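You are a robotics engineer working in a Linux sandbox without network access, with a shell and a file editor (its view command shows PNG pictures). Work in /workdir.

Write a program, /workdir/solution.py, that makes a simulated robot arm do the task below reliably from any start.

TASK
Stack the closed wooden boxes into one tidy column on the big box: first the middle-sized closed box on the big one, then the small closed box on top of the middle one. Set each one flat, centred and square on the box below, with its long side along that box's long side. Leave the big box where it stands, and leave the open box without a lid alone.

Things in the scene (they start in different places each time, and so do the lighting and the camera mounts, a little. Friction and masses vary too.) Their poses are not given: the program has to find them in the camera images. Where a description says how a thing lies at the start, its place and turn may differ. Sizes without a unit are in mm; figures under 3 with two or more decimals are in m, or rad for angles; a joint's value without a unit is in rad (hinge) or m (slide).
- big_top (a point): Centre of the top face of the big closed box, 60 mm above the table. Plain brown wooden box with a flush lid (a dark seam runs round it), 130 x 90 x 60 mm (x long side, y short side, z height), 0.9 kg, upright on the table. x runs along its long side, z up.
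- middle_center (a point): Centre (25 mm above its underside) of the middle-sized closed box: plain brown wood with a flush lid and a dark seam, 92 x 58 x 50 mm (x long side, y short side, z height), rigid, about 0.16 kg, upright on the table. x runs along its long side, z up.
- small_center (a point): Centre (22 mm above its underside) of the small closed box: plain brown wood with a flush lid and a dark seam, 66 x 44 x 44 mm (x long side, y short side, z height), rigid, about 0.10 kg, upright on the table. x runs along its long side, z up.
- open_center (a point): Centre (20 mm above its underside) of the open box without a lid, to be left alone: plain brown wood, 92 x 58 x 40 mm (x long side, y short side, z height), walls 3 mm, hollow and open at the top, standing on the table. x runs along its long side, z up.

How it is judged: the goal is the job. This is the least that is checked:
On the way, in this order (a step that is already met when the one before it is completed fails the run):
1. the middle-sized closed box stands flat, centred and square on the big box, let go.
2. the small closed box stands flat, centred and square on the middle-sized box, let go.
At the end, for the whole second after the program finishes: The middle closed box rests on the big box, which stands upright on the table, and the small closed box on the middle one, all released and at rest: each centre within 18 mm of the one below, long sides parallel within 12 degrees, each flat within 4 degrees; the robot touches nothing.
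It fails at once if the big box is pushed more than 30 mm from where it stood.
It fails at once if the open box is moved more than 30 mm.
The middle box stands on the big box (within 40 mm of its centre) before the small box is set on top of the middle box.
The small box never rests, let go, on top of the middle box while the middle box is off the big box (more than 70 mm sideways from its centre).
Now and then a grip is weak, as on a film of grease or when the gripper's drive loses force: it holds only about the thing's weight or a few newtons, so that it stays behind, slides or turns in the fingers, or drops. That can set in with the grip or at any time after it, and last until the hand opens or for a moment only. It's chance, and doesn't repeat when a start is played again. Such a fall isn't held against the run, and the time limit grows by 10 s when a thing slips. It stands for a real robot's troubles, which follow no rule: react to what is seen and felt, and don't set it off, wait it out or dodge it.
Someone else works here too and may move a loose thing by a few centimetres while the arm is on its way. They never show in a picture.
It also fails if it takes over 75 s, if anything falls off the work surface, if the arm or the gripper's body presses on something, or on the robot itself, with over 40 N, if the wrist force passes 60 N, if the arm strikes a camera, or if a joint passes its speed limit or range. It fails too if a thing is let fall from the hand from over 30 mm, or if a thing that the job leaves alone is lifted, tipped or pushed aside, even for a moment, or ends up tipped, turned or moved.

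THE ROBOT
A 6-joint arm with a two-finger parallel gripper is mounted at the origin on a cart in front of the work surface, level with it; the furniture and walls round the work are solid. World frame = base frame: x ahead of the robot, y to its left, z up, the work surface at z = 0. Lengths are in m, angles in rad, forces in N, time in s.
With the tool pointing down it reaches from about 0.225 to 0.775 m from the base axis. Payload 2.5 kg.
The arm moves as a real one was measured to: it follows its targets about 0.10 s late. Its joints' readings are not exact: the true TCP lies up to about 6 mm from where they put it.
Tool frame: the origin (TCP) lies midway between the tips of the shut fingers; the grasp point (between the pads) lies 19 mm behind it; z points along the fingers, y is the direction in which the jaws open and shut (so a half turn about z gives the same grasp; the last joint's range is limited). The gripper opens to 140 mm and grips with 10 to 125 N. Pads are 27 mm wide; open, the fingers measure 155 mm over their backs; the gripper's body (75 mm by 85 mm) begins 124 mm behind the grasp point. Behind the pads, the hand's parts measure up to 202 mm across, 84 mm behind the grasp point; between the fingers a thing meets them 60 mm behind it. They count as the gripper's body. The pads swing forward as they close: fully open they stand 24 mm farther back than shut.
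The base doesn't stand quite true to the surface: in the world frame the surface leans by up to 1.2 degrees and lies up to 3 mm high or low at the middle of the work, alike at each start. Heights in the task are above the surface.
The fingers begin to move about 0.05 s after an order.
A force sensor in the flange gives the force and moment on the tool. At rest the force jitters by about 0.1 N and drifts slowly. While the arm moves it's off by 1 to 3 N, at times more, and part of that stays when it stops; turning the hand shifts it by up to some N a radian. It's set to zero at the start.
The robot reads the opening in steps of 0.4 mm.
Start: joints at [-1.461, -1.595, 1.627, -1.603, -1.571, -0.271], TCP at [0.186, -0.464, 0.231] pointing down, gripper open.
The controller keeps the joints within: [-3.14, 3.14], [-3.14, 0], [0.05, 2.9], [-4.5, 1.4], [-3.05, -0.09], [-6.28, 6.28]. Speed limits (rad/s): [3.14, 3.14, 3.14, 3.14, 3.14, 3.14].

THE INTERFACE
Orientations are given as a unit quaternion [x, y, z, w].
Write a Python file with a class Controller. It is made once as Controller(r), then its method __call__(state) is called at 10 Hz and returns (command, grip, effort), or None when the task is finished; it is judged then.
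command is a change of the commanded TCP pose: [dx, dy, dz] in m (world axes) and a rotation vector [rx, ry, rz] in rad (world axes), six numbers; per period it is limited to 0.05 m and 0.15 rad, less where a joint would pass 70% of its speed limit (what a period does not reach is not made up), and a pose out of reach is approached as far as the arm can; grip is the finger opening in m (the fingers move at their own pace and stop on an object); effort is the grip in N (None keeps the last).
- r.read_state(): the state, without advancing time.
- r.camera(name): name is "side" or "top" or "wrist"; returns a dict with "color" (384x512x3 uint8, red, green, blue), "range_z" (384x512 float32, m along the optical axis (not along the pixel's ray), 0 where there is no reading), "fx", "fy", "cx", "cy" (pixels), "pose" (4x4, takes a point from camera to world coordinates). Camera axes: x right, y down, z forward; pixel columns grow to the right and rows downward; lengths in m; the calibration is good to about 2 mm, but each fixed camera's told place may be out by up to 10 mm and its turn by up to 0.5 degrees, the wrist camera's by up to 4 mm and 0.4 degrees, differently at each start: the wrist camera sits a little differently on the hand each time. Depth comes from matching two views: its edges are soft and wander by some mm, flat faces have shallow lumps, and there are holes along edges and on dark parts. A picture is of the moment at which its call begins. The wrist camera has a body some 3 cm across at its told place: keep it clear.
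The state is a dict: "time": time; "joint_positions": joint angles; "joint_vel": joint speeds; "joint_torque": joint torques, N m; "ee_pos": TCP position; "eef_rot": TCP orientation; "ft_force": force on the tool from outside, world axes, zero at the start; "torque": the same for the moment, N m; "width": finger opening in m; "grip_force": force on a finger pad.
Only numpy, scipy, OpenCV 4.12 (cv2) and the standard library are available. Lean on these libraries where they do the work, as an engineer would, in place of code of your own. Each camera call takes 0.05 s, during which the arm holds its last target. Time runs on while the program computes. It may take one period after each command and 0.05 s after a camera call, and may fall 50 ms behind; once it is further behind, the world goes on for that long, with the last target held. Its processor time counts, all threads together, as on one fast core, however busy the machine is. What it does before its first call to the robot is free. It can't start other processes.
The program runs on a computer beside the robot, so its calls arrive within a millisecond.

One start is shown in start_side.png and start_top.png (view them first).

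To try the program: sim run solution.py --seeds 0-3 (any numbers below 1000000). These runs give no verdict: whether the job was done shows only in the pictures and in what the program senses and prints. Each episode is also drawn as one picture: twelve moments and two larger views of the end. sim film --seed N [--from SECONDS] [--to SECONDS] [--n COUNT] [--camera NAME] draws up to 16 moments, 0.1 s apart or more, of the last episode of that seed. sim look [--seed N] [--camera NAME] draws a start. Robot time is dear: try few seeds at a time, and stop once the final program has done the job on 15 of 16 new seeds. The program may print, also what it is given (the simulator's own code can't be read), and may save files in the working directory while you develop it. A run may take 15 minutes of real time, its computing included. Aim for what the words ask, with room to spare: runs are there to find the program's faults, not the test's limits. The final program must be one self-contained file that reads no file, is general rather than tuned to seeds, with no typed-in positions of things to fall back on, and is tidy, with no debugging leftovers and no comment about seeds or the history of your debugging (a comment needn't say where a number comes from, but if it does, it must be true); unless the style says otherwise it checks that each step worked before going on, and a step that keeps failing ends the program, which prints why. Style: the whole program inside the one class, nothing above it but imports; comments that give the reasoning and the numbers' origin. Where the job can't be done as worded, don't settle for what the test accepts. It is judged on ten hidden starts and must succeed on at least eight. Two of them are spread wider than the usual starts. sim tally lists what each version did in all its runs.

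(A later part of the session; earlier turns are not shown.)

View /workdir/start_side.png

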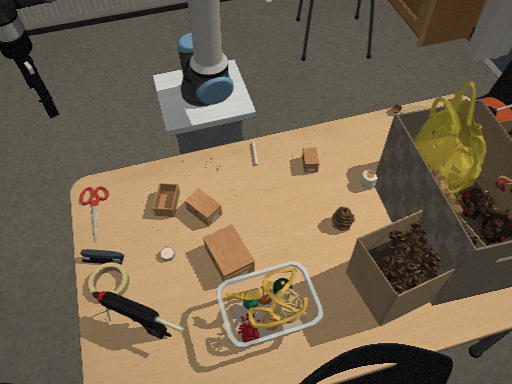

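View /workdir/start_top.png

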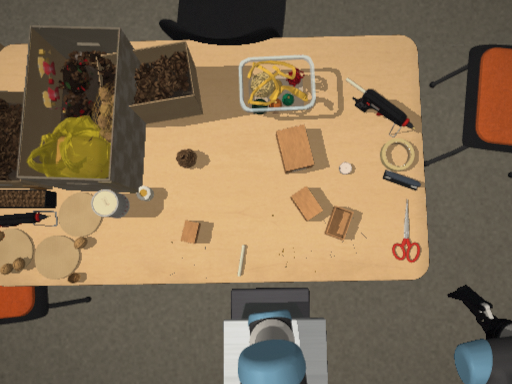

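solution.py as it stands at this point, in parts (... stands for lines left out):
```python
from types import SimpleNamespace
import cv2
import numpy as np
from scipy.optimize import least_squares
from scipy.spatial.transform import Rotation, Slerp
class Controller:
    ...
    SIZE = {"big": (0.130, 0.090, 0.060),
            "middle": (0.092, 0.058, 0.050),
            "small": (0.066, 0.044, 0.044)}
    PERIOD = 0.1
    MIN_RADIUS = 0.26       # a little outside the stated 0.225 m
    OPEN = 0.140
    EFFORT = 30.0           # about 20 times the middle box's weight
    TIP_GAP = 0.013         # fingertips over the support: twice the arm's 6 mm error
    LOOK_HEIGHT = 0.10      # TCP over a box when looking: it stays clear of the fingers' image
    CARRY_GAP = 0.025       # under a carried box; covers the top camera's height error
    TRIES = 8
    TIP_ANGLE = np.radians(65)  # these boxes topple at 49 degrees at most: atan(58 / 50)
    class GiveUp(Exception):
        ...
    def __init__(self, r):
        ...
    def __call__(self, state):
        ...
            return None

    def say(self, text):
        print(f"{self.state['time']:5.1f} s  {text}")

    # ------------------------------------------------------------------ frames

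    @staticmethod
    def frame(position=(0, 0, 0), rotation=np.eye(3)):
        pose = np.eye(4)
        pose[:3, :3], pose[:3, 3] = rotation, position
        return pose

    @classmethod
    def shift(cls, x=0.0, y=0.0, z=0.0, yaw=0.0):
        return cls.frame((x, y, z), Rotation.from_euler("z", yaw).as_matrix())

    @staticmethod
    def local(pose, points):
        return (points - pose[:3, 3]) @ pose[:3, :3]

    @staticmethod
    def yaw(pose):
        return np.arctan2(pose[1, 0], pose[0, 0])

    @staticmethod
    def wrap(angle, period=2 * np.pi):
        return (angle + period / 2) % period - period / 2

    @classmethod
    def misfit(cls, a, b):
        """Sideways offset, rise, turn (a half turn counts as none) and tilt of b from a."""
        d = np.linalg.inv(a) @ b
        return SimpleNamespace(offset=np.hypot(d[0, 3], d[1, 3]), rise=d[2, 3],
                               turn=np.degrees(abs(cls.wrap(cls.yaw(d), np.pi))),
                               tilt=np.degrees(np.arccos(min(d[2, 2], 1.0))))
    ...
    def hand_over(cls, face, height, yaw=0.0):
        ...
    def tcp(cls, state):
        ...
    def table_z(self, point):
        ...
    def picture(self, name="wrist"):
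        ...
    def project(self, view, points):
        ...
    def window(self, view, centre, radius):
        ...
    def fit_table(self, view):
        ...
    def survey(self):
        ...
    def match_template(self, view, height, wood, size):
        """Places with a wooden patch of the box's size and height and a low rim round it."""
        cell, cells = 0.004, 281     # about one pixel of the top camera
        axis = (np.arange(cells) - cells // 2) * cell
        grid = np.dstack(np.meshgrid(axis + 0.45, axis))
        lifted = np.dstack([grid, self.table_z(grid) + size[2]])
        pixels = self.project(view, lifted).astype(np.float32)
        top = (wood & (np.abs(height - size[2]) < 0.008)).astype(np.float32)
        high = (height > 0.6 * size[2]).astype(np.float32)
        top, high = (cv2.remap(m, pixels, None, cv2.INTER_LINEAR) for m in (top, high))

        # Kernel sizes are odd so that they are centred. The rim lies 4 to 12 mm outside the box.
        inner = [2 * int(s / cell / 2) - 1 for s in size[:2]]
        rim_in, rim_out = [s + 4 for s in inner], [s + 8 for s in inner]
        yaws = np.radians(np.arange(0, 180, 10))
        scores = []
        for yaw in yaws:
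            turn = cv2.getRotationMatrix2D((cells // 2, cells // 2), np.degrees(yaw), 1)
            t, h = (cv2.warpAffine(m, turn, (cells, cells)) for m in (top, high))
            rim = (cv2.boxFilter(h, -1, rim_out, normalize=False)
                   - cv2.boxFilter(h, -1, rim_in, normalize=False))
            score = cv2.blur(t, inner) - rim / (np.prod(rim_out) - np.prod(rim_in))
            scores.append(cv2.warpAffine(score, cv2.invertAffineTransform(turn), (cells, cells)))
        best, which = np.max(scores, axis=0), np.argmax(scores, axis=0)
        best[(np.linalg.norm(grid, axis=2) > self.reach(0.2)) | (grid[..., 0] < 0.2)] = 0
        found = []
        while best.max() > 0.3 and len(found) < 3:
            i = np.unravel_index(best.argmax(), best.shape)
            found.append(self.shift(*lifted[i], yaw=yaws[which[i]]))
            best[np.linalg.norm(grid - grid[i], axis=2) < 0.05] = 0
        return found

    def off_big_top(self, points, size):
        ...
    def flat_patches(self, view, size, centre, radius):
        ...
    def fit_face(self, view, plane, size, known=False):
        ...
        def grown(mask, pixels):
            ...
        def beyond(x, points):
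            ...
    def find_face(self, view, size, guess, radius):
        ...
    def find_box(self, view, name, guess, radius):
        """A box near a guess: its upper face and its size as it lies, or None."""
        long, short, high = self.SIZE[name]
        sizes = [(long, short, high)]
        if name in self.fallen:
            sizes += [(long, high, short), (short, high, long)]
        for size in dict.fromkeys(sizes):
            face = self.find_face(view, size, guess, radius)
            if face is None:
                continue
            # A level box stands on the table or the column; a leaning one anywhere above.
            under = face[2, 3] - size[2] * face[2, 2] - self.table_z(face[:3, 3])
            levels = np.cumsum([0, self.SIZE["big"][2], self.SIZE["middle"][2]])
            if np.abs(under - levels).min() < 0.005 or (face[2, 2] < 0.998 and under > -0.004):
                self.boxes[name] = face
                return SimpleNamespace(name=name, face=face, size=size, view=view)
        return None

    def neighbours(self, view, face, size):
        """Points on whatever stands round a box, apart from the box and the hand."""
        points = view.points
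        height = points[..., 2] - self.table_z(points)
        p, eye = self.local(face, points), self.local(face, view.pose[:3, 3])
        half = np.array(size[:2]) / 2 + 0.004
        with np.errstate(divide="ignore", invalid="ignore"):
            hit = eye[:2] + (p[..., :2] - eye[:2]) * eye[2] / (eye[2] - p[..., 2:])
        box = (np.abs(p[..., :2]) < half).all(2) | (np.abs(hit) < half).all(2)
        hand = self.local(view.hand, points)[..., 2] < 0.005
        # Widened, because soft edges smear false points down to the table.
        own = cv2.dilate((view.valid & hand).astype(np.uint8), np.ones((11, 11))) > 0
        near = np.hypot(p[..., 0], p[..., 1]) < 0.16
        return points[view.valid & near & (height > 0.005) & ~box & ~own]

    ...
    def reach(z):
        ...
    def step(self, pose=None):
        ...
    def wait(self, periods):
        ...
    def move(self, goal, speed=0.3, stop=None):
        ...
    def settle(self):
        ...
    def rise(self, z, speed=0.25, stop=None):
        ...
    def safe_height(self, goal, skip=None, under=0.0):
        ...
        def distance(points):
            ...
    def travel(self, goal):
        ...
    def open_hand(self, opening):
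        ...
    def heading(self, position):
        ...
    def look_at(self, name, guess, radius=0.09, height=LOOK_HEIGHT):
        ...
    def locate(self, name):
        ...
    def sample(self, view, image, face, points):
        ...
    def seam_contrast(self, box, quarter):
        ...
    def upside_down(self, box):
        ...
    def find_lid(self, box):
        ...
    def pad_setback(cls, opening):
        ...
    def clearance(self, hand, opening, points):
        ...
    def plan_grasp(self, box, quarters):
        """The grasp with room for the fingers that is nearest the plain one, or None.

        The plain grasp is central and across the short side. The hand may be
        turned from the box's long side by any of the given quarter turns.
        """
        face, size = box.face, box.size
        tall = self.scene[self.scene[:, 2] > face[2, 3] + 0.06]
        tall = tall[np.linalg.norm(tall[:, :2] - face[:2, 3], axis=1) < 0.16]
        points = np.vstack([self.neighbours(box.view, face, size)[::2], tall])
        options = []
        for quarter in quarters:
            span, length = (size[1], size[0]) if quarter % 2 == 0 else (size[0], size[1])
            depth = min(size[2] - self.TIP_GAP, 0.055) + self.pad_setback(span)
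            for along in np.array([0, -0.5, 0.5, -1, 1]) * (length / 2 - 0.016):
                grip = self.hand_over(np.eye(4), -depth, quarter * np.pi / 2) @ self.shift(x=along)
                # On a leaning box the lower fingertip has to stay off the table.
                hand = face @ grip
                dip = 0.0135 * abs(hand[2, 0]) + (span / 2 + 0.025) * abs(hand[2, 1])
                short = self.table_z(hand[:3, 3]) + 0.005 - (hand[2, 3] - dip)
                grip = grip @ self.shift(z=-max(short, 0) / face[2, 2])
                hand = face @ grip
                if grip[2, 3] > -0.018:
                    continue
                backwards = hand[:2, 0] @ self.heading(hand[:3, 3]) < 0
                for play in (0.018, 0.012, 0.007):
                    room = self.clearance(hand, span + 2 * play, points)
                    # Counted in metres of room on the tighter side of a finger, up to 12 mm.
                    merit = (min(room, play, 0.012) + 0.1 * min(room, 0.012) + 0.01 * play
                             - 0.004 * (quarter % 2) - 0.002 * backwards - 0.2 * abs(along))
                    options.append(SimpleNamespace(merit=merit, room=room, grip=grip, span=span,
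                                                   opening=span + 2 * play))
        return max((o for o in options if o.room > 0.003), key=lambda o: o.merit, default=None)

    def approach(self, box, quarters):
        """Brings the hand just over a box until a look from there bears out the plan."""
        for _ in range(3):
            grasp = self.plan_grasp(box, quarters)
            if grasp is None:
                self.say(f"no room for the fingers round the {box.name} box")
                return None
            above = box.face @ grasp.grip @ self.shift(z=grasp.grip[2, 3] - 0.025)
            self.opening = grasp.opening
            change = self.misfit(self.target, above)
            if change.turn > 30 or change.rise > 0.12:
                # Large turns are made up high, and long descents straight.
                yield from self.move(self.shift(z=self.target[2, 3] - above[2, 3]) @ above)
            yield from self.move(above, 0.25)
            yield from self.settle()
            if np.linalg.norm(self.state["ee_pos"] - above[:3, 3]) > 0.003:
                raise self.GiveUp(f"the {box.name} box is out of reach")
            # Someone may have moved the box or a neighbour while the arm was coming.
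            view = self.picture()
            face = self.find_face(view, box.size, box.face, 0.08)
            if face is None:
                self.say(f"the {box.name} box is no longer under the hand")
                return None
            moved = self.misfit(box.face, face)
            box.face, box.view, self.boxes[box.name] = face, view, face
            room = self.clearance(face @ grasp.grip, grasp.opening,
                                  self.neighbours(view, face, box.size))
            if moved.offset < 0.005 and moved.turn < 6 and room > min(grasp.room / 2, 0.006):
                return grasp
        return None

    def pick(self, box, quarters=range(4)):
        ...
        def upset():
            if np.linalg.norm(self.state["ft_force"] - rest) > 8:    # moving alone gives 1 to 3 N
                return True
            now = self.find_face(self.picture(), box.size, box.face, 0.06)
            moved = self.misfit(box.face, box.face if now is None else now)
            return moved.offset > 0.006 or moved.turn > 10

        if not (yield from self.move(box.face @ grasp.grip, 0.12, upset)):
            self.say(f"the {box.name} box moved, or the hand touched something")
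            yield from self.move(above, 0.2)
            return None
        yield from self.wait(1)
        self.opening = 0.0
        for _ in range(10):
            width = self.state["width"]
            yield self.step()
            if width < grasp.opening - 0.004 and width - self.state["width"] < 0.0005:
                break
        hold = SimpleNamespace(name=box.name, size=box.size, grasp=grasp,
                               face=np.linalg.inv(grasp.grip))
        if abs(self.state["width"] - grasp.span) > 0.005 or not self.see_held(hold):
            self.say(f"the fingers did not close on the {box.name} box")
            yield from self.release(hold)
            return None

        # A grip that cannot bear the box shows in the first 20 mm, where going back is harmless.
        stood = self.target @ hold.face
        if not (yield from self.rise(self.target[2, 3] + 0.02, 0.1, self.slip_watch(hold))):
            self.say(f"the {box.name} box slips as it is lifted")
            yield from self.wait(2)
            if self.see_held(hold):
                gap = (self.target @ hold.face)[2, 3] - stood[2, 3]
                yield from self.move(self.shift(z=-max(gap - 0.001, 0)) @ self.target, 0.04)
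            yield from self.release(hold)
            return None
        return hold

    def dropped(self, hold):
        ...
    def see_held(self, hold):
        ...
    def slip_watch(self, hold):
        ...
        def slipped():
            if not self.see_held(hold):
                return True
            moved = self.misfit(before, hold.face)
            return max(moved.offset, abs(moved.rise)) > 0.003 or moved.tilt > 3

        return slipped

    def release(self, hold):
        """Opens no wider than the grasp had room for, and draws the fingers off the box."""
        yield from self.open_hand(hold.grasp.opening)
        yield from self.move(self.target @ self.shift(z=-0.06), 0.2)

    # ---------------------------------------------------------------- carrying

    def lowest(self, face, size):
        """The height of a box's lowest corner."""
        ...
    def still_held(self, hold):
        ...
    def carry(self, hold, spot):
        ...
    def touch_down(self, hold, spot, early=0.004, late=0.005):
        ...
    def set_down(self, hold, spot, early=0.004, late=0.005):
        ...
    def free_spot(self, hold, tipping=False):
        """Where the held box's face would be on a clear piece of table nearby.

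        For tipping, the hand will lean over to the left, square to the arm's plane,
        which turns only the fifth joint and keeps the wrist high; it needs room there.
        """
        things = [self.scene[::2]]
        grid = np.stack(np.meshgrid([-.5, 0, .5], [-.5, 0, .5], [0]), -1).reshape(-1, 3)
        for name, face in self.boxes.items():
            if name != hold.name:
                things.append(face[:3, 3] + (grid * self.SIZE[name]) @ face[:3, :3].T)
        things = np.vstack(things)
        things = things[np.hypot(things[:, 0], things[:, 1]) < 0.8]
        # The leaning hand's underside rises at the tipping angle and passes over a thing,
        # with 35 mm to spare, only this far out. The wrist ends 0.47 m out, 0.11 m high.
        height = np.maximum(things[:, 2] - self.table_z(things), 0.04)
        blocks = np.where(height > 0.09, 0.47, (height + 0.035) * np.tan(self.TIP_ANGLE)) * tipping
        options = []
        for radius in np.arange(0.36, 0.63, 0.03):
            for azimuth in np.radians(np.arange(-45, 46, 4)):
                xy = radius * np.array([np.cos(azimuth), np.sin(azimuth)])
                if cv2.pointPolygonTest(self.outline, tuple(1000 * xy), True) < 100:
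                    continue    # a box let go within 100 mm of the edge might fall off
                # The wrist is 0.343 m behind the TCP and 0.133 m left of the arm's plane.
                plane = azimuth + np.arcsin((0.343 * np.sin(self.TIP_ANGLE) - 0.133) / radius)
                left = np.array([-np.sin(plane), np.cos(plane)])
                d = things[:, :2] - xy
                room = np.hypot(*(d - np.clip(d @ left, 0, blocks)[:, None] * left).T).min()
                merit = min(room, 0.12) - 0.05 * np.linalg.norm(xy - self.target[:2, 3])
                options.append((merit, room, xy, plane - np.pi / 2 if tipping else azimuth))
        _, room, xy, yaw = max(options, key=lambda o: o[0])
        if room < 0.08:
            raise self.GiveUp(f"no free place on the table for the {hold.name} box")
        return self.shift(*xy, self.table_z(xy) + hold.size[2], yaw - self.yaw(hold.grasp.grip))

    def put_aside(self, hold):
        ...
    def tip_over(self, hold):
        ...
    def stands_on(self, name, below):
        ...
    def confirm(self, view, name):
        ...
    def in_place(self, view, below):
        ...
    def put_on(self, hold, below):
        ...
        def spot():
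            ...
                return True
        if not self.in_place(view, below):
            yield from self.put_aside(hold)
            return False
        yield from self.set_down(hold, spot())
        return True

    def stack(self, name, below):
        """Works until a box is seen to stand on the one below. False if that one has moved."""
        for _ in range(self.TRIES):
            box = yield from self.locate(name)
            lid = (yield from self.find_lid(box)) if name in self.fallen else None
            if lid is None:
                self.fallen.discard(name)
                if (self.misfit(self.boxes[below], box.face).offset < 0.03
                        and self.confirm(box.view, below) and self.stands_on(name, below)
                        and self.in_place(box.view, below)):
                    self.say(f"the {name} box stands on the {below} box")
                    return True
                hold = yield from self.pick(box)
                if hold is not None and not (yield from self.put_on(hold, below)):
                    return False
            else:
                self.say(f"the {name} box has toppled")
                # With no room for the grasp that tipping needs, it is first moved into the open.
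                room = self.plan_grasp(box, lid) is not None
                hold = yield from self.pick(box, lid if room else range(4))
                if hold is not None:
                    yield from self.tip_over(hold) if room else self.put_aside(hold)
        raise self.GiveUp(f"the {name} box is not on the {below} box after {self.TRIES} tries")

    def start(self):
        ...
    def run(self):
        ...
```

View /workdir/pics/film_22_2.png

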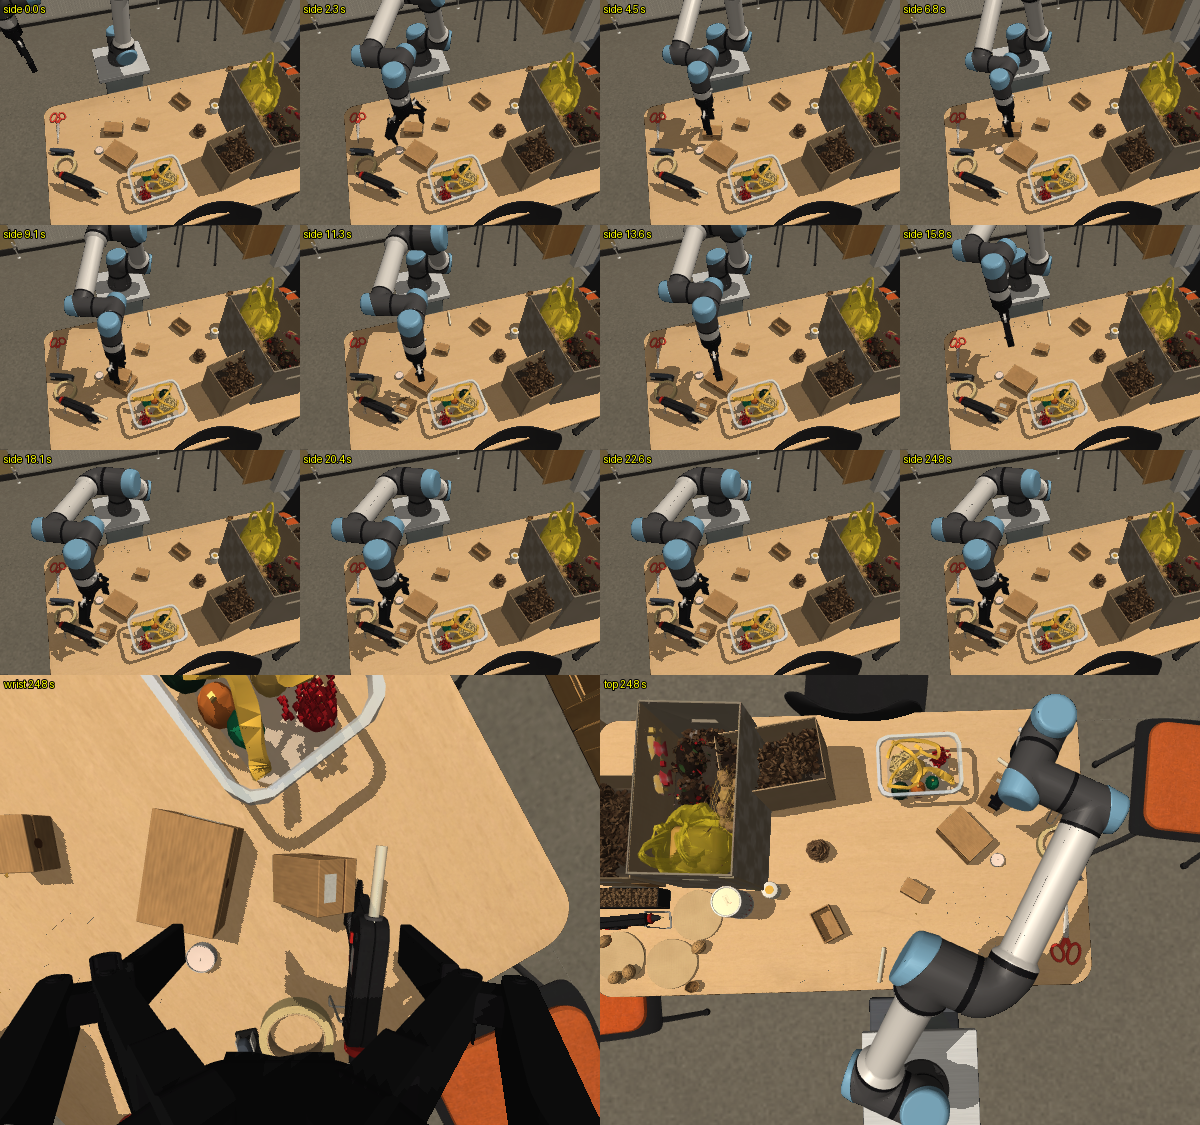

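```bash
cd /workdir; python3 - <<'E'
s=open('solution.py').read()
def rep(a,b):
    global s
    assert s.count(a)==1,a
    s=s.replace(a,b)
a=s.index("            depth = min(size[2] - self.TIP_GAP"); b=s.index("                backwards =")
s=s[:a]+'''            jaws = self.hand_over(face, 0, quarter * np.pi / 2)[:3, 1]
            if abs(jaws[2]) > 0.3:
                continue
            # The pads lie flat on two sides; beyond that the hand stays upright, even on a
            # leaning box. The tips pass the box's centre, so that it hangs between them.
            ahead = np.cross([0, 0, 1], jaws) / np.hypot(*jaws[:2])
            centred = self.frame((face @ self.shift(z=-size[2] / 2))[:3, 3],
                                 np.c_[ahead, jaws, np.cross(ahead, jaws)])
            past = min(size[2] / 2 - self.TIP_GAP, 0.012) + self.pad_setback(span)
            past -= span / 2 * abs(jaws[2]) / 2
            for along in np.array([0, -0.5, 0.5, -1, 1]) * (length / 2 - 0.016) * face[2, 2] ** 4:
                hand = centred @ self.shift(x=along, z=past)
                grip = np.linalg.inv(face) @ hand
'''+s[b:]
rep("            past -= span / 2 * abs(jaws[2]) / 2\n","")
rep("            for along in np.array([0, -0.5, 0.5, -1, 1]) * (length / 2 - 0.016) * face[2, 2] ** 4:","            leeway = 0.0 if self.leans(face) else length / 2 - 0.016\n            for along in np.unique(leeway * np.array([-1, -0.5, 0, 0.5, 1])):")
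rep("            above = box.face @ grasp.grip @ self.shift(z=grasp.grip[2, 3] - 0.025)\n","""            hand = box.face @ grasp.grip
            top = box.face[2, 3] + np.abs(box.face[2, :2]) @ box.size[:2] / 2
            above = hand @ self.shift(z=hand[2, 3] - top - 0.025)
""")
rep('''    @classmethod
    def tcp(''','''    @staticmethod
    def leans(face):
        return face[2, 2] < np.cos(np.radians(12))

    @classmethod
    def tcp(''')
rep("""        return self.shift(*xy, self.table_z(xy) + hold.size[2], yaw - self.yaw(hold.grasp.grip))
""","""        # The hand is upright there, so a box that is askew in it lands on an edge and settles.
        spot = self.hand_over(self.shift(*xy), 0, yaw) @ hold.face
        spot[2, 3] += self.table_z(xy) - self.lowest(spot, hold.size)
        return spot
""")
a=s.index("            lid = (yield from self.find_lid"); b=s.index("        raise self.GiveUp(f\"the {name} box is not on")
s=s[:a]+'''            if self.leans(box.face):
                self.say(f"the {name} box leans on something")
                self.fallen.add(name)
                yield from self.set_right(box, [])
                continue
            quarters = (yield from self.find_lid(box)) if name in self.fallen else None
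            if quarters is not None:
                self.say(f"the {name} box has toppled")
                yield from self.set_right(box, quarters)
                continue
            self.fallen.discard(name)
            if (self.misfit(self.boxes[below], box.face).offset < 0.03
                    and self.confirm(box.view, below) and self.stands_on(name, below)
                    and self.in_place(box.view, below)):
                self.say(f"the {name} box stands on the {below} box")
                return True
            hold = yield from self.pick(box)
            if hold is not None and not (yield from self.put_on(hold, below)):
                return False
'''+s[b:]
rep('''    def stack(self''','''    def set_right(self, box, quarters):
        """Tips a fallen box by one of the given grasps, or else first moves it into the open."""
        can_tip = self.plan_grasp(box, quarters) is not None
        hold = yield from self.pick(box, quarters if can_tip else range(4))
        if hold is not None:
            yield from self.tip_over(hold) if can_tip else self.put_aside(hold)

    def stack(self''')
rep('''    def release(self, hold):
        """Opens no wider than the grasp had room for, and draws the fingers off the box."""
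        yield from self.open_hand(hold.grasp.opening)
''','''    def release(self, hold, play=0.008):
        """Opens a little, so as to touch nothing nearby, and draws the fingers off the box."""
        yield from self.open_hand(min(hold.grasp.span + 2 * play, hold.grasp.opening))
''')
rep("""box")
            yield from self.release(hold)
            return None

        # A grip""","""box")
            yield from self.release(hold, self.OPEN)
            return None

        # A grip""")
open('solution.py','w').write(s)
E
cat > exp3.py <<'E'
_B2=Controller
class Controller(_B2):
    first=True
    def set_down(s,hold,spot,*a):
        if s.first:
            s.first=False
            B=s.boxes['big']; B=B@s.shift(yaw=np.pi*(B[:2,0]@s.target[:2,0]<0)); a=np.radians(48)
            F=B@s.shift(-.119,0,-.06)@s.frame(rotation=Rotation.from_euler('y',-a).as_matrix())@s.shift(.046,0,.05)
            F=F@s.shift(yaw=np.pi*((F@np.linalg.inv(hold.face))[:2,0]@s.target[:2,0]<0))
            g=F@np.linalg.inv(hold.face)
            yield from s.move(s.shift(z=.07)@g); yield from s.move(s.shift(z=.003)@g,.1); yield from s.settle()
            yield from s.release(hold); yield from s.move(s.shift(z=.05)@s.target)
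            s.opening=0; yield from s.wait(3); yield from s.still_held(hold)
        else: yield from super().set_down(hold,spot,*a)
E
cat solution.py devtail.py exp3.py > dev.py; sim run dev.py --seeds 8
cat > exp1.py <<'E'
_B2=Controller
class Controller(_B2):
    def run(s):
        s.start(); yield from s.locate('big')
        name='small'; d=None
        for i in range(2):
            box=yield from s.locate(name); s.fallen.add(name)
            q=1 if i==0 else (int(np.argmax([s.seam_contrast(box,k) for k in range(4)]))+2)%4
            hold=yield from s.pick(box,[q])
            if hold: yield from s.tip_over(hold)
            s.say('tipped')
        for i in range(3):
            box=yield from s.locate(name); q=yield from s.find_lid(box); s.say(str(q))
            if q is None: break
            yield from s.set_right(box,q)
E
cat solution.py devtail.py exp1.py > dev.py; sim run dev.py --seeds 7
```

```text
seed 8: ran (58.85 s, 0.85 s of it while the program computed)
  peaks (forces smoothed over 0.04 s; joint_speed as a share of its limit): {'wrist_N': 16.67, 'joint_speed': 0.63}; upsets: ['middle_box was moved 16 mm at 4.4 s']
  printed:
     16.4 s  the middle box has dropped
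     18.5 s  the middle box leans on something
     30.0 s  SEAM [0.01 0.06 0.01 0.04] (0.092, 0.058, 0.05)
     31.7 s  SEAL 0.68 [ 0.00058641  0.02926712 -0.01646412] -0.01724137931034483
     42.1 s  the middle box stands on the big box
     46.1 s  the small box slips as it is lifted
     56.8 s  the small box stands on the middle box
    data/r25b9d960.pkl
seed 8 drawn, picture: /workdir/pics/film_23_8.png
1 run
seed 7: ran (62.79 s, 0.64 s of it while the program computed)
  peaks (forces smoothed over 0.04 s; joint_speed as a share of its limit): {'wrist_N': 8.81, 'joint_speed': 0.46}
  printed:
     19.4 s  tipped
     32.2 s  tipped
     33.9 s  SEAM [0.01 0.03 0.02 0.06] (0.066, 0.044, 0.044)
     34.9 s  SEAL 0.72 [ 0.00020864  0.02177464 -0.03244917] -0.03186206896551724
     34.9 s  [1, 3]
     47.3 s  SEAM [0.01 0.04 0.02 0.41] (0.066, 0.044, 0.044)
     47.3 s  [3]
     59.9 s  SEAM [0.01 0.06 0.01 0.04] (0.066, 0.044, 0.044)
     61.0 s  SEAL 0.63 [ 4.4414264e-05  2.1899048e-02 -1.5405477e-02] -0.015172413793103447
     61.0 s  None
    data/rc768793f.pkl
seed 7 drawn, picture: /workdir/pics/film_24_7.png
1 run
```

```bash
cd /workdir; python3 - <<'E'
import re
s=open('solution.py').read()
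def rep(a,b):
    global s
    assert s.count(a)==1,a
    s=s.replace(a,b)
s=re.sub(r' *self.say\(f"SEA[LM].*\n','',s)
rep("""            if change.turn > 30 or change.rise > 0.12:
                # Large turns are made up high, and long descents straight.
""","""            if change.turn > 10 or change.offset > 0.01:
                # Only the way straight down is checked, so the hand lines up above everything.
                yield from self.rise(self.safe_height(above))
""")
rep("top = (wood & (np.abs(height - size[2]) < 0.008)).astype(np.float32)","""# Colour counts for less than shape: a box in deep shadow must still be found.
        top = (np.abs(height - size[2]) < 0.008) * np.where(wood, 1.0, 0.6).astype(np.float32)""")
a=s.index("        for size in dict.fromkeys"); b=s.index("    def neighbours")
s=s[:a]+'''        levels = np.cumsum([0, self.SIZE["big"][2], self.SIZE["middle"][2]])
        found = []
        for size in dict.fromkeys(sizes):
            face = self.find_face(view, size, guess, radius)
            if face is None:
                continue
            # A level box stands on the table or the column; a tilted one may be propped higher.
            under = face[2, 3] - size[2] * face[2, 2] - self.table_z(face[:3, 3])
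            tilted = face[2, 2] < np.cos(np.radians(3.5))
            if np.abs(under - levels).min() < 0.005 or (tilted and under > 0):
                found.append(SimpleNamespace(name=name, face=face, size=size, view=view))
        box = max(found, key=lambda b: b.face[2, 2], default=None)
        if box is not None:
            self.boxes[name] = box.face
        return box

'''+s[b:]
open('solution.py','w').write(s)
E
cat solution.py; awk 'length>104' solution.py | wc -l
```

```text
from types import SimpleNamespace

import cv2
import numpy as np
from scipy.optimize import least_squares
from scipy.spatial.transform import Rotation, Slerp


class Controller:
    """Stacks the middle box on the big one and the small box on the middle one.

    The boxes have nearly the table's colour, so they are found in depth. The
    top camera says roughly where to look; whatever the hand acts on is measured
    with the wrist camera, whose errors it shares. A box's pose is the 4x4 frame
    of its upper face: origin at the centre, x along the long side, z outwards.
    The job is a generator that yields one command per period.
    """

    # Long side, short side and height, from the task.
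    SIZE = {"big": (0.130, 0.090, 0.060),
            "middle": (0.092, 0.058, 0.050),
            "small": (0.066, 0.044, 0.044)}

    PERIOD = 0.1
    MIN_RADIUS = 0.26       # a little outside the stated 0.225 m
    OPEN = 0.140
    EFFORT = 30.0           # about 20 times the middle box's weight
    TIP_GAP = 0.013         # fingertips over the support: twice the arm's 6 mm error
    LOOK_HEIGHT = 0.10      # TCP over a box when looking: it stays clear of the fingers' image
    CARRY_GAP = 0.025       # under a carried box; covers the top camera's height error
    TRIES = 8
    TIP_ANGLE = np.radians(65)  # these boxes topple at 49 degrees at most: atan(58 / 50)

    class GiveUp(Exception):
        """A step kept failing; the message says which."""

    def __init__(self, r):
        cv2.setNumThreads(1)    # processor time of all threads counts against the clock
        self.r = r
        self.job = self.run()
        self.state = None
        self.target = None      # the commanded TCP pose
        self.opening = self.OPEN
        self.guesses = {}       # where the top camera saw each box
        self.boxes = {}         # latest pose of each box
        self.fallen = set()     # boxes that may no longer stand upright
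        self.table = None       # z = table . (x, y, 1)
        self.scene = None       # points on everything that stood on the table at the start
        self.outline = None     # of the table, in mm

    def __call__(self, state):
        self.state = state
        try:
            return next(self.job, None)
        except self.GiveUp as reason:
            self.say(f"giving up: {reason}")
            return None

    def say(self, text):
        print(f"{self.state['time']:5.1f} s  {text}")

    # ------------------------------------------------------------------ frames

    @staticmethod
    def frame(position=(0, 0, 0), rotation=np.eye(3)):
        pose = np.eye(4)
        pose[:3, :3], pose[:3, 3] = rotation, position
        return pose

    @classmethod
    def shift(cls, x=0.0, y=0.0, z=0.0, yaw=0.0):
        return cls.frame((x, y, z), Rotation.from_euler("z", yaw).as_matrix())

    @staticmethod
    def local(pose, points):
        return (points - pose[:3, 3]) @ pose[:3, :3]

    @staticmethod
    def yaw(pose):
        return np.arctan2(pose[1, 0], pose[0, 0])

    @staticmethod
    def wrap(angle, period=2 * np.pi):
        return (angle + period / 2) % period - period / 2

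    @classmethod
    def misfit(cls, a, b):
        """Sideways offset, rise, turn (a half turn counts as none) and tilt of b from a."""
        d = np.linalg.inv(a) @ b
        return SimpleNamespace(offset=np.hypot(d[0, 3], d[1, 3]), rise=d[2, 3],
                               turn=np.degrees(abs(cls.wrap(cls.yaw(d), np.pi))),
                               tilt=np.degrees(np.arccos(min(d[2, 2], 1.0))))

    @classmethod
    def hand_over(cls, face, height, yaw=0.0):
        """The TCP pose that points at a face from a height above it."""
        return face @ cls.shift(z=height, yaw=yaw) @ np.diag([1.0, -1.0, -1.0, 1.0])

    @staticmethod
    def leans(face):
        return face[2, 2] < np.cos(np.radians(12))

    @classmethod
    def tcp(cls, state):
        return cls.frame(state["ee_pos"], Rotation.from_quat(state["eef_rot"]).as_matrix())

    def table_z(self, point):
        return point[..., :2] @ self.table[:2] + self.table[2]

    # -------------------------------------------------------------- perception

    def picture(self, name="wrist"):
        """One picture as world points, with the TCP pose of the same moment."""
        hand = self.tcp(self.r.read_state())
        cam = self.r.camera(name)
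        # The median takes out speckle and one-pixel holes but leaves edges in place.
        depth = cv2.medianBlur(cam["range_z"], 3)
        to_world = cam["pose"][:3].copy()
        k = np.array([[cam["fx"], 0, cam["cx"]], [0, cam["fy"], cam["cy"]], [0, 0, 1]])
        to_world[:, :3] = to_world[:, :3] @ np.linalg.inv(k)
        v, u = np.indices(depth.shape, dtype=np.float32)
        points = cv2.transform(cv2.merge([u * depth, v * depth, depth]), to_world)
        return SimpleNamespace(points=points, valid=depth > 0, depth=depth, color=cam["color"],
                               pose=cam["pose"], k=k, hand=hand)

    def project(self, view, points):
        p = self.local(view.pose, points) @ view.k.T
        return p[..., :2] / p[..., 2:]

    def window(self, view, centre, radius):
        """The part of a picture that shows a level square round a point."""
        corners = centre + radius * np.array([[1, 1, 0], [1, -1, 0], [-1, 1, 0], [-1, -1, 0]])
        pixels = np.clip(self.project(view, corners), 0, view.depth.shape[::-1]).astype(int)
        (u0, v0), (u1, v1) = pixels.min(0), pixels.max(0)
        return np.s_[v0:v1, u0:u1] if min(u1 - u0, v1 - v0) > 10 else None

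    def fit_table(self, view):
        """The table's plane as this picture shows it; the band narrows onto it."""
        p = view.points[::4, ::4][view.valid[::4, ::4]].astype(float)
        p = p[(np.hypot(p[:, 0], p[:, 1]) < 0.85) & (np.abs(p[:, 2]) < 0.03)]
        a = np.c_[p[:, :2], np.ones(len(p))]
        plane = np.array([0, 0, np.median(p[:, 2])])
        for band in (0.015, 0.008, 0.005, 0.004):
            near = np.abs(a @ plane - p[:, 2]) < band
            plane = np.linalg.lstsq(a[near], p[near, 2], rcond=None)[0]
        return plane

    def survey(self):
        """Rough poses of each box from the top camera, the likeliest first."""
        view = self.picture("top")
        self.table = self.fit_table(view)
        height = (view.points[..., 2] - self.table_z(view.points)).astype(np.float32)
        radius = np.hypot(view.points[..., 0], view.points[..., 1])
        solid = cv2.erode(view.valid.astype(np.uint8), np.ones((3, 3))) > 0
        # The arm is parked off the table's corner and is no part of the scene.
        arm = (np.linalg.norm(view.points[..., :2] - view.hand[:2, 3], axis=2) < 0.25) & (height > 0.08)
        ahead = solid & (radius < 1.0) & (view.points[..., 0] > 0.2) & ~arm
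        # The table shows lumps of 2 mm rms, and the open box's thin walls only some 15 mm high.
        self.scene = view.points[ahead & (height > 0.009)]
        bare = ahead & (np.abs(height) < 0.009)
        inner = cv2.erode(bare.astype(np.uint8), np.ones((3, 3))) > 0
        self.outline = cv2.convexHull(1000 * view.points[inner][:, :2].astype(np.float32))
        red, _, blue = cv2.split(view.color.astype(np.float32))
        # Brown, and not as dark as the pine cones are.
        wood = (red > 1.15 * blue) & (red > 0.45 * np.median(red[bare]))
        height[~view.valid] = np.nan
        return {name: self.match_template(view, height, wood, size)
                for name, size in self.SIZE.items()}

    def match_template(self, view, height, wood, size):
        """Places with a wooden patch of the box's size and height and a low rim round it."""
        cell, cells = 0.004, 281     # about one pixel of the top camera
        axis = (np.arange(cells) - cells // 2) * cell
        grid = np.dstack(np.meshgrid(axis + 0.45, axis))
        lifted = np.dstack([grid, self.table_z(grid) + size[2]])
        pixels = self.project(view, lifted).astype(np.float32)
        # Colour counts for less than shape: a box in deep shadow must still be found.
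        top = (np.abs(height - size[2]) < 0.008) * np.where(wood, 1.0, 0.6).astype(np.float32)
        high = (height > 0.6 * size[2]).astype(np.float32)
        top, high = (cv2.remap(m, pixels, None, cv2.INTER_LINEAR) for m in (top, high))

        # Kernel sizes are odd so that they are centred. The rim lies 4 to 12 mm outside the box.
        inner = [2 * int(s / cell / 2) - 1 for s in size[:2]]
        rim_in, rim_out = [s + 4 for s in inner], [s + 8 for s in inner]
        yaws = np.radians(np.arange(0, 180, 10))
        scores = []
        for yaw in yaws:
            turn = cv2.getRotationMatrix2D((cells // 2, cells // 2), np.degrees(yaw), 1)
            t, h = (cv2.warpAffine(m, turn, (cells, cells)) for m in (top, high))
            rim = (cv2.boxFilter(h, -1, rim_out, normalize=False)
                   - cv2.boxFilter(h, -1, rim_in, normalize=False))
            score = cv2.blur(t, inner) - rim / (np.prod(rim_out) - np.prod(rim_in))
            scores.append(cv2.warpAffine(score, cv2.invertAffineTransform(turn), (cells, cells)))
        best, which = np.max(scores, axis=0), np.argmax(scores, axis=0)
        best[(np.linalg.norm(grid, axis=2) > self.reach(0.2)) | (grid[..., 0] < 0.2)] = 0
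        found = []
        while best.max() > 0.3 and len(found) < 3:
            i = np.unravel_index(best.argmax(), best.shape)
            found.append(self.shift(*lifted[i], yaw=yaws[which[i]]))
            best[np.linalg.norm(grid - grid[i], axis=2) < 0.05] = 0
        return found

    def off_big_top(self, points, size):
        """Leaves out the big box's top, which would merge with a box as high lying against it."""
        if size == self.SIZE["big"] or "big" not in self.boxes:
            return True
        half = [self.SIZE["big"][0] / 2 + 0.005, self.SIZE["big"][1] / 2 + 0.005, 0.01]
        return (np.abs(self.local(self.boxes["big"], points)) > half).any(-1)

    def flat_patches(self, view, size, centre, radius):
        """A frame on each flat, upward patch above the table near a point, the nearest first."""
        win = self.window(view, centre, radius + 0.06)
        if win is None:
            return []
        points, valid = view.points[win], view.valid[win]
        weight = cv2.GaussianBlur(valid.astype(np.float32), (0, 0), 2)
        smooth = cv2.GaussianBlur(points * valid[..., None], (0, 0), 2) / (weight[..., None] + 1e-6)
        normal = np.cross(*np.gradient(smooth, axis=(0, 1)))
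        normal /= np.linalg.norm(normal, axis=2, keepdims=True) + 1e-12
        # Unit normals that agree keep their length when averaged; at edges they do not.
        flat = np.linalg.norm(cv2.blur(normal, (5, 5)), axis=2) > 0.99
        # Anything more than 70 mm behind the TCP is the hand itself.
        mask = (valid & flat & (normal[..., 2] > 0.6) & (self.local(view.hand, points)[..., 2] > -0.07)
                & (points[..., 2] - self.table_z(points) > 0.02) & self.off_big_top(points, size))
        _, labels = cv2.connectedComponents(mask.astype(np.uint8), connectivity=4)
        patches = []
        for label in np.flatnonzero(np.bincount(labels.ravel())[1:] > 150) + 1:
            p = points[labels == label].astype(float)
            mean = p.mean(0)
            if np.hypot(*(mean - centre)[:2]) < radius:
                z, y, _ = np.linalg.eigh(np.cov(p.T))[1].T
                z = z * np.sign(z[2])
                patches.append(self.frame(mean, np.c_[np.cross(y, z), y, z]))
        return sorted(patches, key=lambda f: np.linalg.norm(f[:3, 3] - centre))

    def fit_face(self, view, plane, size, known=False):
        """Fits a rectangle of the given size to the outline of what lies in a plane.

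        Only outline behind which the camera sees something lower is a real edge,
        so the face may be partly hidden. If known, the plane's frame is the
        face's last pose and settles whatever the visible edges leave open.
        """
        half = np.array(size[:2]) / 2 - 0.002    # soft edges make a face look this much smaller
        win = self.window(view, plane[:3, 3], np.hypot(*half) + 0.025)
        if win is None:
            return None
        p, valid = self.local(plane, view.points[win]), view.valid[win]
        if known:
            # The arm's error changes from place to place, so the level is taken afresh.
            near = valid & (np.abs(p) < [*(half - 0.003), 0.006]).all(2)
            if near.sum() < 50:
                return None
            level = np.median(p[near, 2])
            plane, p = plane @ self.shift(z=level), p - [0, 0, level]
        eye = self.local(plane, view.pose[:3, 3])
        with np.errstate(divide="ignore", invalid="ignore"):
            hit = eye[:2] + (p[..., :2] - eye[:2]) * eye[2] / (eye[2] - p[..., 2:])

        def grown(mask, pixels):
            return cv2.dilate(mask.astype(np.uint8), np.ones((2 * pixels + 1,) * 2)) > 0

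        # 2.5 mm is about three times the wrist camera's noise; its edges are 2 to 3 pixels soft.
        hidden = grown(valid & (p[..., 2] > 0.005), 3)
        on = valid & (np.abs(p[..., 2]) < 0.0025) & ~hidden & self.off_big_top(view.points[win], size)
        below = valid & (p[..., 2] <= -0.0025) & ~hidden
        _, labels = cv2.connectedComponents(on.astype(np.uint8), connectivity=4)
        seed = on & (np.abs(hit) < (half if known else 0.015)).all(2)
        if seed.sum() < 50:
            return None
        face = np.isin(labels, labels[seed]) & on
        outline = face & grown(~cv2.morphologyEx(face.astype(np.uint8), cv2.MORPH_CLOSE,
                                                 np.ones((3, 3))).astype(bool), 1)
        edge = hit[outline & grown(below, 2) & ~grown(hidden, 1)]
        if len(edge) < 30:
            return None

        start = np.zeros(3)
        if not known:
            middle, sides, angle = cv2.minAreaRect(hit[face].astype(np.float32))
            start = np.array([*middle, np.radians(angle + 90 * (sides[0] < sides[1]))])

        def beyond(x, points):
            """How far points lie outside the rectangle at x = (centre, angle)."""
            c, s = np.cos(x[2]), np.sin(x[2])
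            return (np.abs((points - x[:2]) @ [[c, -s], [s, c]]) - half).max(-1)

        # Residuals in mm. A known face is held to its old turn, which a full view gave.
        pull = np.array([500, 500, 200]) if known else np.array([100, 100, 5])
        x = least_squares(lambda x: np.r_[1000 * beyond(x, edge), pull * (x - start)], start,
                          loss="soft_l1", f_scale=1.5, x_scale=[1, 1, 20], ftol=1e-4).x
        stray = np.mean(np.abs(beyond(x, edge)) > 0.004)
        holes = np.sum(beyond(x, hit[below]) < -0.003) / face.sum()
        spill = np.mean(beyond(x, hit[face]) > 0.003)
        seen = cv2.contourArea(cv2.convexHull(hit[face].astype(np.float32))) / (4 * half.prod())
        if stray > 0.12 or holes > 0.06 or spill > 0.1 or (seen < 0.8 and not known):
< truncated lines 296-656 >
...from self.release(hold, self.OPEN)
            return None

        # A grip that cannot bear the box shows in the first 20 mm, where going back is harmless.
        stood = self.target @ hold.face
        if not (yield from self.rise(self.target[2, 3] + 0.02, 0.1, self.slip_watch(hold))):
            self.say(f"the {box.name} box slips as it is lifted")
            yield from self.wait(2)
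            if self.see_held(hold):
                gap = (self.target @ hold.face)[2, 3] - stood[2, 3]
                yield from self.move(self.shift(z=-max(gap - 0.001, 0)) @ self.target, 0.04)
            yield from self.release(hold)
            return None
        return hold

    def dropped(self, hold):
        return self.state["width"] < hold.grasp.span - 0.008

    def see_held(self, hold):
        """Measures the box's pose in the hand afresh. False if it is not seen there."""
        if self.dropped(hold):
            return False
        view = self.picture()
        face = self.find_face(view, hold.size, view.hand @ hold.face, 0.045)
        if face is None or self.local(view.hand, face[:3, 3])[2] > 0.005:
            return False
        hold.face, self.boxes[hold.name] = np.linalg.inv(view.hand) @ face, face
        return True

    def slip_watch(self, hold):
        """A test for move(): has the box shifted in the hand since now? Noise is under 1 mm."""
        before = hold.face

        def slipped():
            if not self.see_held(hold):
                return True
            moved = self.misfit(before, hold.face)
            return max(moved.offset, abs(moved.rise)) > 0.003 or moved.tilt > 3

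        return slipped

    def release(self, hold, play=0.008):
        """Opens a little, so as to touch nothing nearby, and draws the fingers off the box."""
        yield from self.open_hand(min(hold.grasp.span + 2 * play, hold.grasp.opening))
        yield from self.move(self.target @ self.shift(z=-0.06), 0.2)

    # ---------------------------------------------------------------- carrying

    def lowest(self, face, size):
        """The height of a box's lowest corner."""
        return face[2, 3] - size[2] * face[2, 2] - np.abs(face[2, :2]) @ size[:2] / 2

    def still_held(self, hold):
        """After a slip: is the box still in the hand, and its pose there known?"""
        yield from self.wait(2)
        for _ in range(3):
            if self.see_held(hold):
                return True
            yield from self.wait(1)
        self.fallen.add(hold.name)
        if self.dropped(hold):
            self.say(f"the {hold.name} box has dropped")
            x, y = self.boxes[hold.name][:2, 3]
            self.boxes[hold.name] = self.shift(x, y, self.table_z(np.array([x, y])) + hold.size[2],
                                               self.yaw(self.target))
        else:
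            # It has swung round. It may hang 30 mm lower now, so it is put down by feel.
            self.say(f"the {hold.name} box has turned in the fingers")
            spot = self.free_spot(hold)
            goal = spot @ np.linalg.inv(hold.face)
            z = self.safe_height(goal, hold.name, 0.07)
            yield from self.rise(z)
            yield from self.move(self.shift(z=z - goal[2, 3]) @ goal, 0.2)
            yield from self.touch_down(hold, spot, 0.035, 0.008)
        yield from self.release(hold)
        return False

    def carry(self, hold, spot):
        """Brings the box over a spot (where its face is to be). False, hand empty, if it is lost."""
        for _ in range(self.TRIES):
            # After a slip the way is planned anew for the box as it now sits in the hand.
            goal = spot @ np.linalg.inv(hold.face)
            under = max(h[2, 3] - self.lowest(h @ hold.face, hold.size) for h in (self.target, goal))
            z = self.safe_height(goal, hold.name, under)
            slipped = self.slip_watch(hold)
            if ((yield from self.rise(z, 0.2, slipped))
                    and (yield from self.move(self.shift(z=z - goal[2, 3]) @ goal, 0.3, slipped))):
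                lower = self.shift(z=self.CARRY_GAP) @ goal
                if z - lower[2, 3] < 0.01 or (yield from self.move(lower, 0.15, slipped)):
                    yield from self.settle()
                    return (yield from self.still_held(hold)) if slipped() else True
            self.say(f"the {hold.name} box slips")
            if not (yield from self.still_held(hold)):
                return False
        raise self.GiveUp(f"the {hold.name} box keeps slipping")

    def touch_down(self, hold, spot, early=0.004, late=0.005):
        """Lowers the box until it is borne, expecting that between early and late of the spot."""
        goal = spot @ np.linalg.inv(hold.face)
        yield from self.move(self.shift(z=early) @ goal, 0.1, lambda: self.dropped(hold))
        yield from self.wait(2)
        rest = self.state["ft_force"]
        # 1 mm a period keeps the push near 10 N although the arm stops late. A weak grip
        # gives no force, as the box just slides in the fingers: then the depth limit ends it.
        for _ in range(round((early + late) / 0.001)):
            if self.dropped(hold):
                self.fallen.add(hold.name)
                break
            yield self.step(self.shift(z=-0.001) @ self.target)
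            if self.state["ft_force"][2] - rest[2] > 3.5:
                yield self.step(self.shift(z=self.state["ee_pos"][2] - self.target[2, 3]) @ self.target)
                break
        self.boxes[hold.name] = spot

    def set_down(self, hold, spot, early=0.004, late=0.005):
        """From just over a spot, puts the box on it, watching it until it is almost there."""
        for _ in range(3):
            near = self.shift(z=early) @ spot @ np.linalg.inv(hold.face)
            if (yield from self.move(near, 0.06, self.slip_watch(hold))):
                break
            if not (yield from self.still_held(hold)):
                return
        yield from self.touch_down(hold, spot, early, late)
        yield from self.release(hold)

    def free_spot(self, hold, tipping=False):
        """Where the held box's face would be on a clear piece of table nearby.

        For tipping, the hand will lean over to the left, square to the arm's plane,
        which turns only the fifth joint and keeps the wrist high; it needs room there.
        """
        things = [self.scene[::2]]
        grid = np.stack(np.meshgrid([-.5, 0, .5], [-.5, 0, .5], [0]), -1).reshape(-1, 3)
        for name, face in self.boxes.items():
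            if name != hold.name:
                things.append(face[:3, 3] + (grid * self.SIZE[name]) @ face[:3, :3].T)
        things = np.vstack(things)
        things = things[np.hypot(things[:, 0], things[:, 1]) < 0.8]
        # The leaning hand's underside rises at the tipping angle and passes over a thing,
        # with 35 mm to spare, only this far out. The wrist ends 0.47 m out, 0.11 m high.
        height = np.maximum(things[:, 2] - self.table_z(things), 0.04)
        blocks = np.where(height > 0.09, 0.47, (height + 0.035) * np.tan(self.TIP_ANGLE)) * tipping
        options = []
        for radius in np.arange(0.36, 0.63, 0.03):
            for azimuth in np.radians(np.arange(-45, 46, 4)):
                xy = radius * np.array([np.cos(azimuth), np.sin(azimuth)])
                if cv2.pointPolygonTest(self.outline, tuple(1000 * xy), True) < 100:
                    continue    # a box let go within 100 mm of the edge might fall off
                # The wrist is 0.343 m behind the TCP and 0.133 m left of the arm's plane.
                plane = azimuth + np.arcsin((0.343 * np.sin(self.TIP_ANGLE) - 0.133) / radius)
                left = np.array([-np.sin(plane), np.cos(plane)])
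                d = things[:, :2] - xy
                room = np.hypot(*(d - np.clip(d @ left, 0, blocks)[:, None] * left).T).min()
                merit = min(room, 0.12) - 0.05 * np.linalg.norm(xy - self.target[:2, 3])
                options.append((merit, room, xy, plane - np.pi / 2 if tipping else azimuth))
        _, room, xy, yaw = max(options, key=lambda o: o[0])
        if room < 0.08:
            raise self.GiveUp(f"no free place on the table for the {hold.name} box")
        # The hand is upright there, so a box that is askew in it lands on an edge and settles.
        spot = self.hand_over(self.shift(*xy), 0, yaw) @ hold.face
        spot[2, 3] += self.table_z(xy) - self.lowest(spot, hold.size)
        return spot

    def put_aside(self, hold):
        spot = self.free_spot(hold)
        if (yield from self.carry(hold, spot)):
            # The table's height here is known only as well as the arm's 6 mm and its lean.
            yield from self.set_down(hold, spot, 0.010, 0.009)

    def tip_over(self, hold):
        """Rolls the box a quarter turn, so that the side facing the camera comes up.

        The hand leans over, stands the box on an edge well past its balance and lets go.
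        """
        spot = self.free_spot(hold, tipping=True)
        if not (yield from self.carry(hold, spot)):
            return
        jaws = (spot @ np.linalg.inv(hold.face))[:3, 1]
        roll = self.frame(rotation=Rotation.from_rotvec(self.TIP_ANGLE * jaws).as_matrix())
        middle = self.shift(z=-hold.size[2] / 2)
        leaning = self.frame((spot @ middle)[:3, 3], (roll @ spot)[:3, :3]) @ np.linalg.inv(middle)
        leaning[2, 3] += self.table_z(spot[:3, 3]) - self.lowest(leaning, hold.size)
        yield from self.move(self.shift(z=0.03) @ leaning @ np.linalg.inv(hold.face))
        yield from self.settle()
        yield from self.touch_down(hold, leaning, 0.012, 0.009)
        yield from self.open_hand(hold.grasp.opening)
        # Straightening up in the same plane keeps the wrist over the room that was checked.
        yield from self.move(self.shift(z=0.12) @ spot @ np.linalg.inv(hold.face))
        self.boxes[hold.name] = self.shift(*spot[:2, 3], self.table_z(spot[:3, 3]) + max(hold.size[:2]),
                                           self.yaw(spot))

    # --------------------------------------------------------------------- job

    def stands_on(self, name, below):
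        """Is a box flat, centred and square on another, to within half of what is allowed?"""
        error = self.misfit(self.boxes[below], self.boxes[name])
        return (error.offset < 0.009 and error.turn < 6 and error.tilt < 2
                and abs(error.rise - self.SIZE[name][2]) < 0.006)

    def confirm(self, view, name):
        """Refines a partly hidden box's pose. False if it is no longer about where it was."""
        face = self.fit_face(view, self.boxes[name], self.SIZE[name], known=True)
        if face is None or self.misfit(self.boxes[name], face).offset > 0.008:
            return False
        self.boxes[name] = face
        return True

    def in_place(self, view, below):
        """Is the box to be built on itself still where it belongs? One picture compares both."""
        if below == "big":
            return True
        self.confirm(view, "big")
        return self.stands_on("middle", "big")

    def put_on(self, hold, below):
        """Sets the held box on another. False if that one has first to be put right."""
        def spot():
            spots = [self.boxes[below] @ self.shift(z=hold.size[2], yaw=y) for y in (0, np.pi)]
            return max(spots, key=lambda s: (s @ np.linalg.inv(hold.face))[:2, 0] @ self.target[:2, 0]
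                       + (s @ np.linalg.inv(hold.face))[:2, 0] @ s[:2, 3] / np.hypot(*s[:2, 3]))

        if not (yield from self.carry(hold, spot())):
            return True
        view = self.picture()
        if not self.confirm(view, below):
            # The held box hides most of the lower one; from 130 mm back all of it shows.
            self.say(f"the {below} box is not where it was")
            back = self.shift(*(-0.13 * self.target[:2, 0]), 0.01) @ spot()
            if not (yield from self.carry(hold, back)):
                return True
            view = self.picture()
            face = self.find_face(view, self.SIZE[below], self.boxes[below], 0.08)
            if face is None:
                yield from self.put_aside(hold)
                return False
            self.boxes[below] = face
            if not (yield from self.carry(hold, spot())):
                return True
        if not self.in_place(view, below):
            yield from self.put_aside(hold)
            return False
        yield from self.set_down(hold, spot())
        return True

    def set_right(self, box, quarters):
        """Tips a fallen box by one of the given grasps, or else first moves it into the open."""
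        can_tip = self.plan_grasp(box, quarters) is not None
        hold = yield from self.pick(box, quarters if can_tip else range(4))
        if hold is not None:
            yield from self.tip_over(hold) if can_tip else self.put_aside(hold)

    def stack(self, name, below):
        """Works until a box is seen to stand on the one below. False if that one has moved."""
        for _ in range(self.TRIES):
            box = yield from self.locate(name)
            if self.leans(box.face):
                self.say(f"the {name} box leans on something")
                self.fallen.add(name)
                yield from self.set_right(box, [])
                continue
            quarters = (yield from self.find_lid(box)) if name in self.fallen else None
            if quarters is not None:
                self.say(f"the {name} box has toppled")
                yield from self.set_right(box, quarters)
                continue
            self.fallen.discard(name)
            if (self.misfit(self.boxes[below], box.face).offset < 0.03
                    and self.confirm(box.view, below) and self.stands_on(name, below)
                    and self.in_place(box.view, below)):
                self.say(f"the {name} box stands on the {below} box")
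                return True
            hold = yield from self.pick(box)
            if hold is not None and not (yield from self.put_on(hold, below)):
                return False
        raise self.GiveUp(f"the {name} box is not on the {below} box after {self.TRIES} tries")

    def start(self):
        self.target = self.tcp(self.state)
        self.guesses = self.survey()
        self.boxes = {name: found[0] for name, found in self.guesses.items() if found}
        # From here on the closed boxes are followed one by one, and are no part of the scene.
        for name, face in self.boxes.items():
            half = np.array(self.SIZE[name][:2]) / 2 + 0.015
            self.scene = self.scene[(np.abs(self.local(face, self.scene)[:, :2]) > half).any(1)]

    def run(self):
        self.start()
        for _ in range(3):
            yield from self.locate("big")
            if (yield from self.stack("middle", "big")) and (yield from self.stack("small", "middle")):
                return
        raise self.GiveUp("the lower boxes keep moving")
2
```

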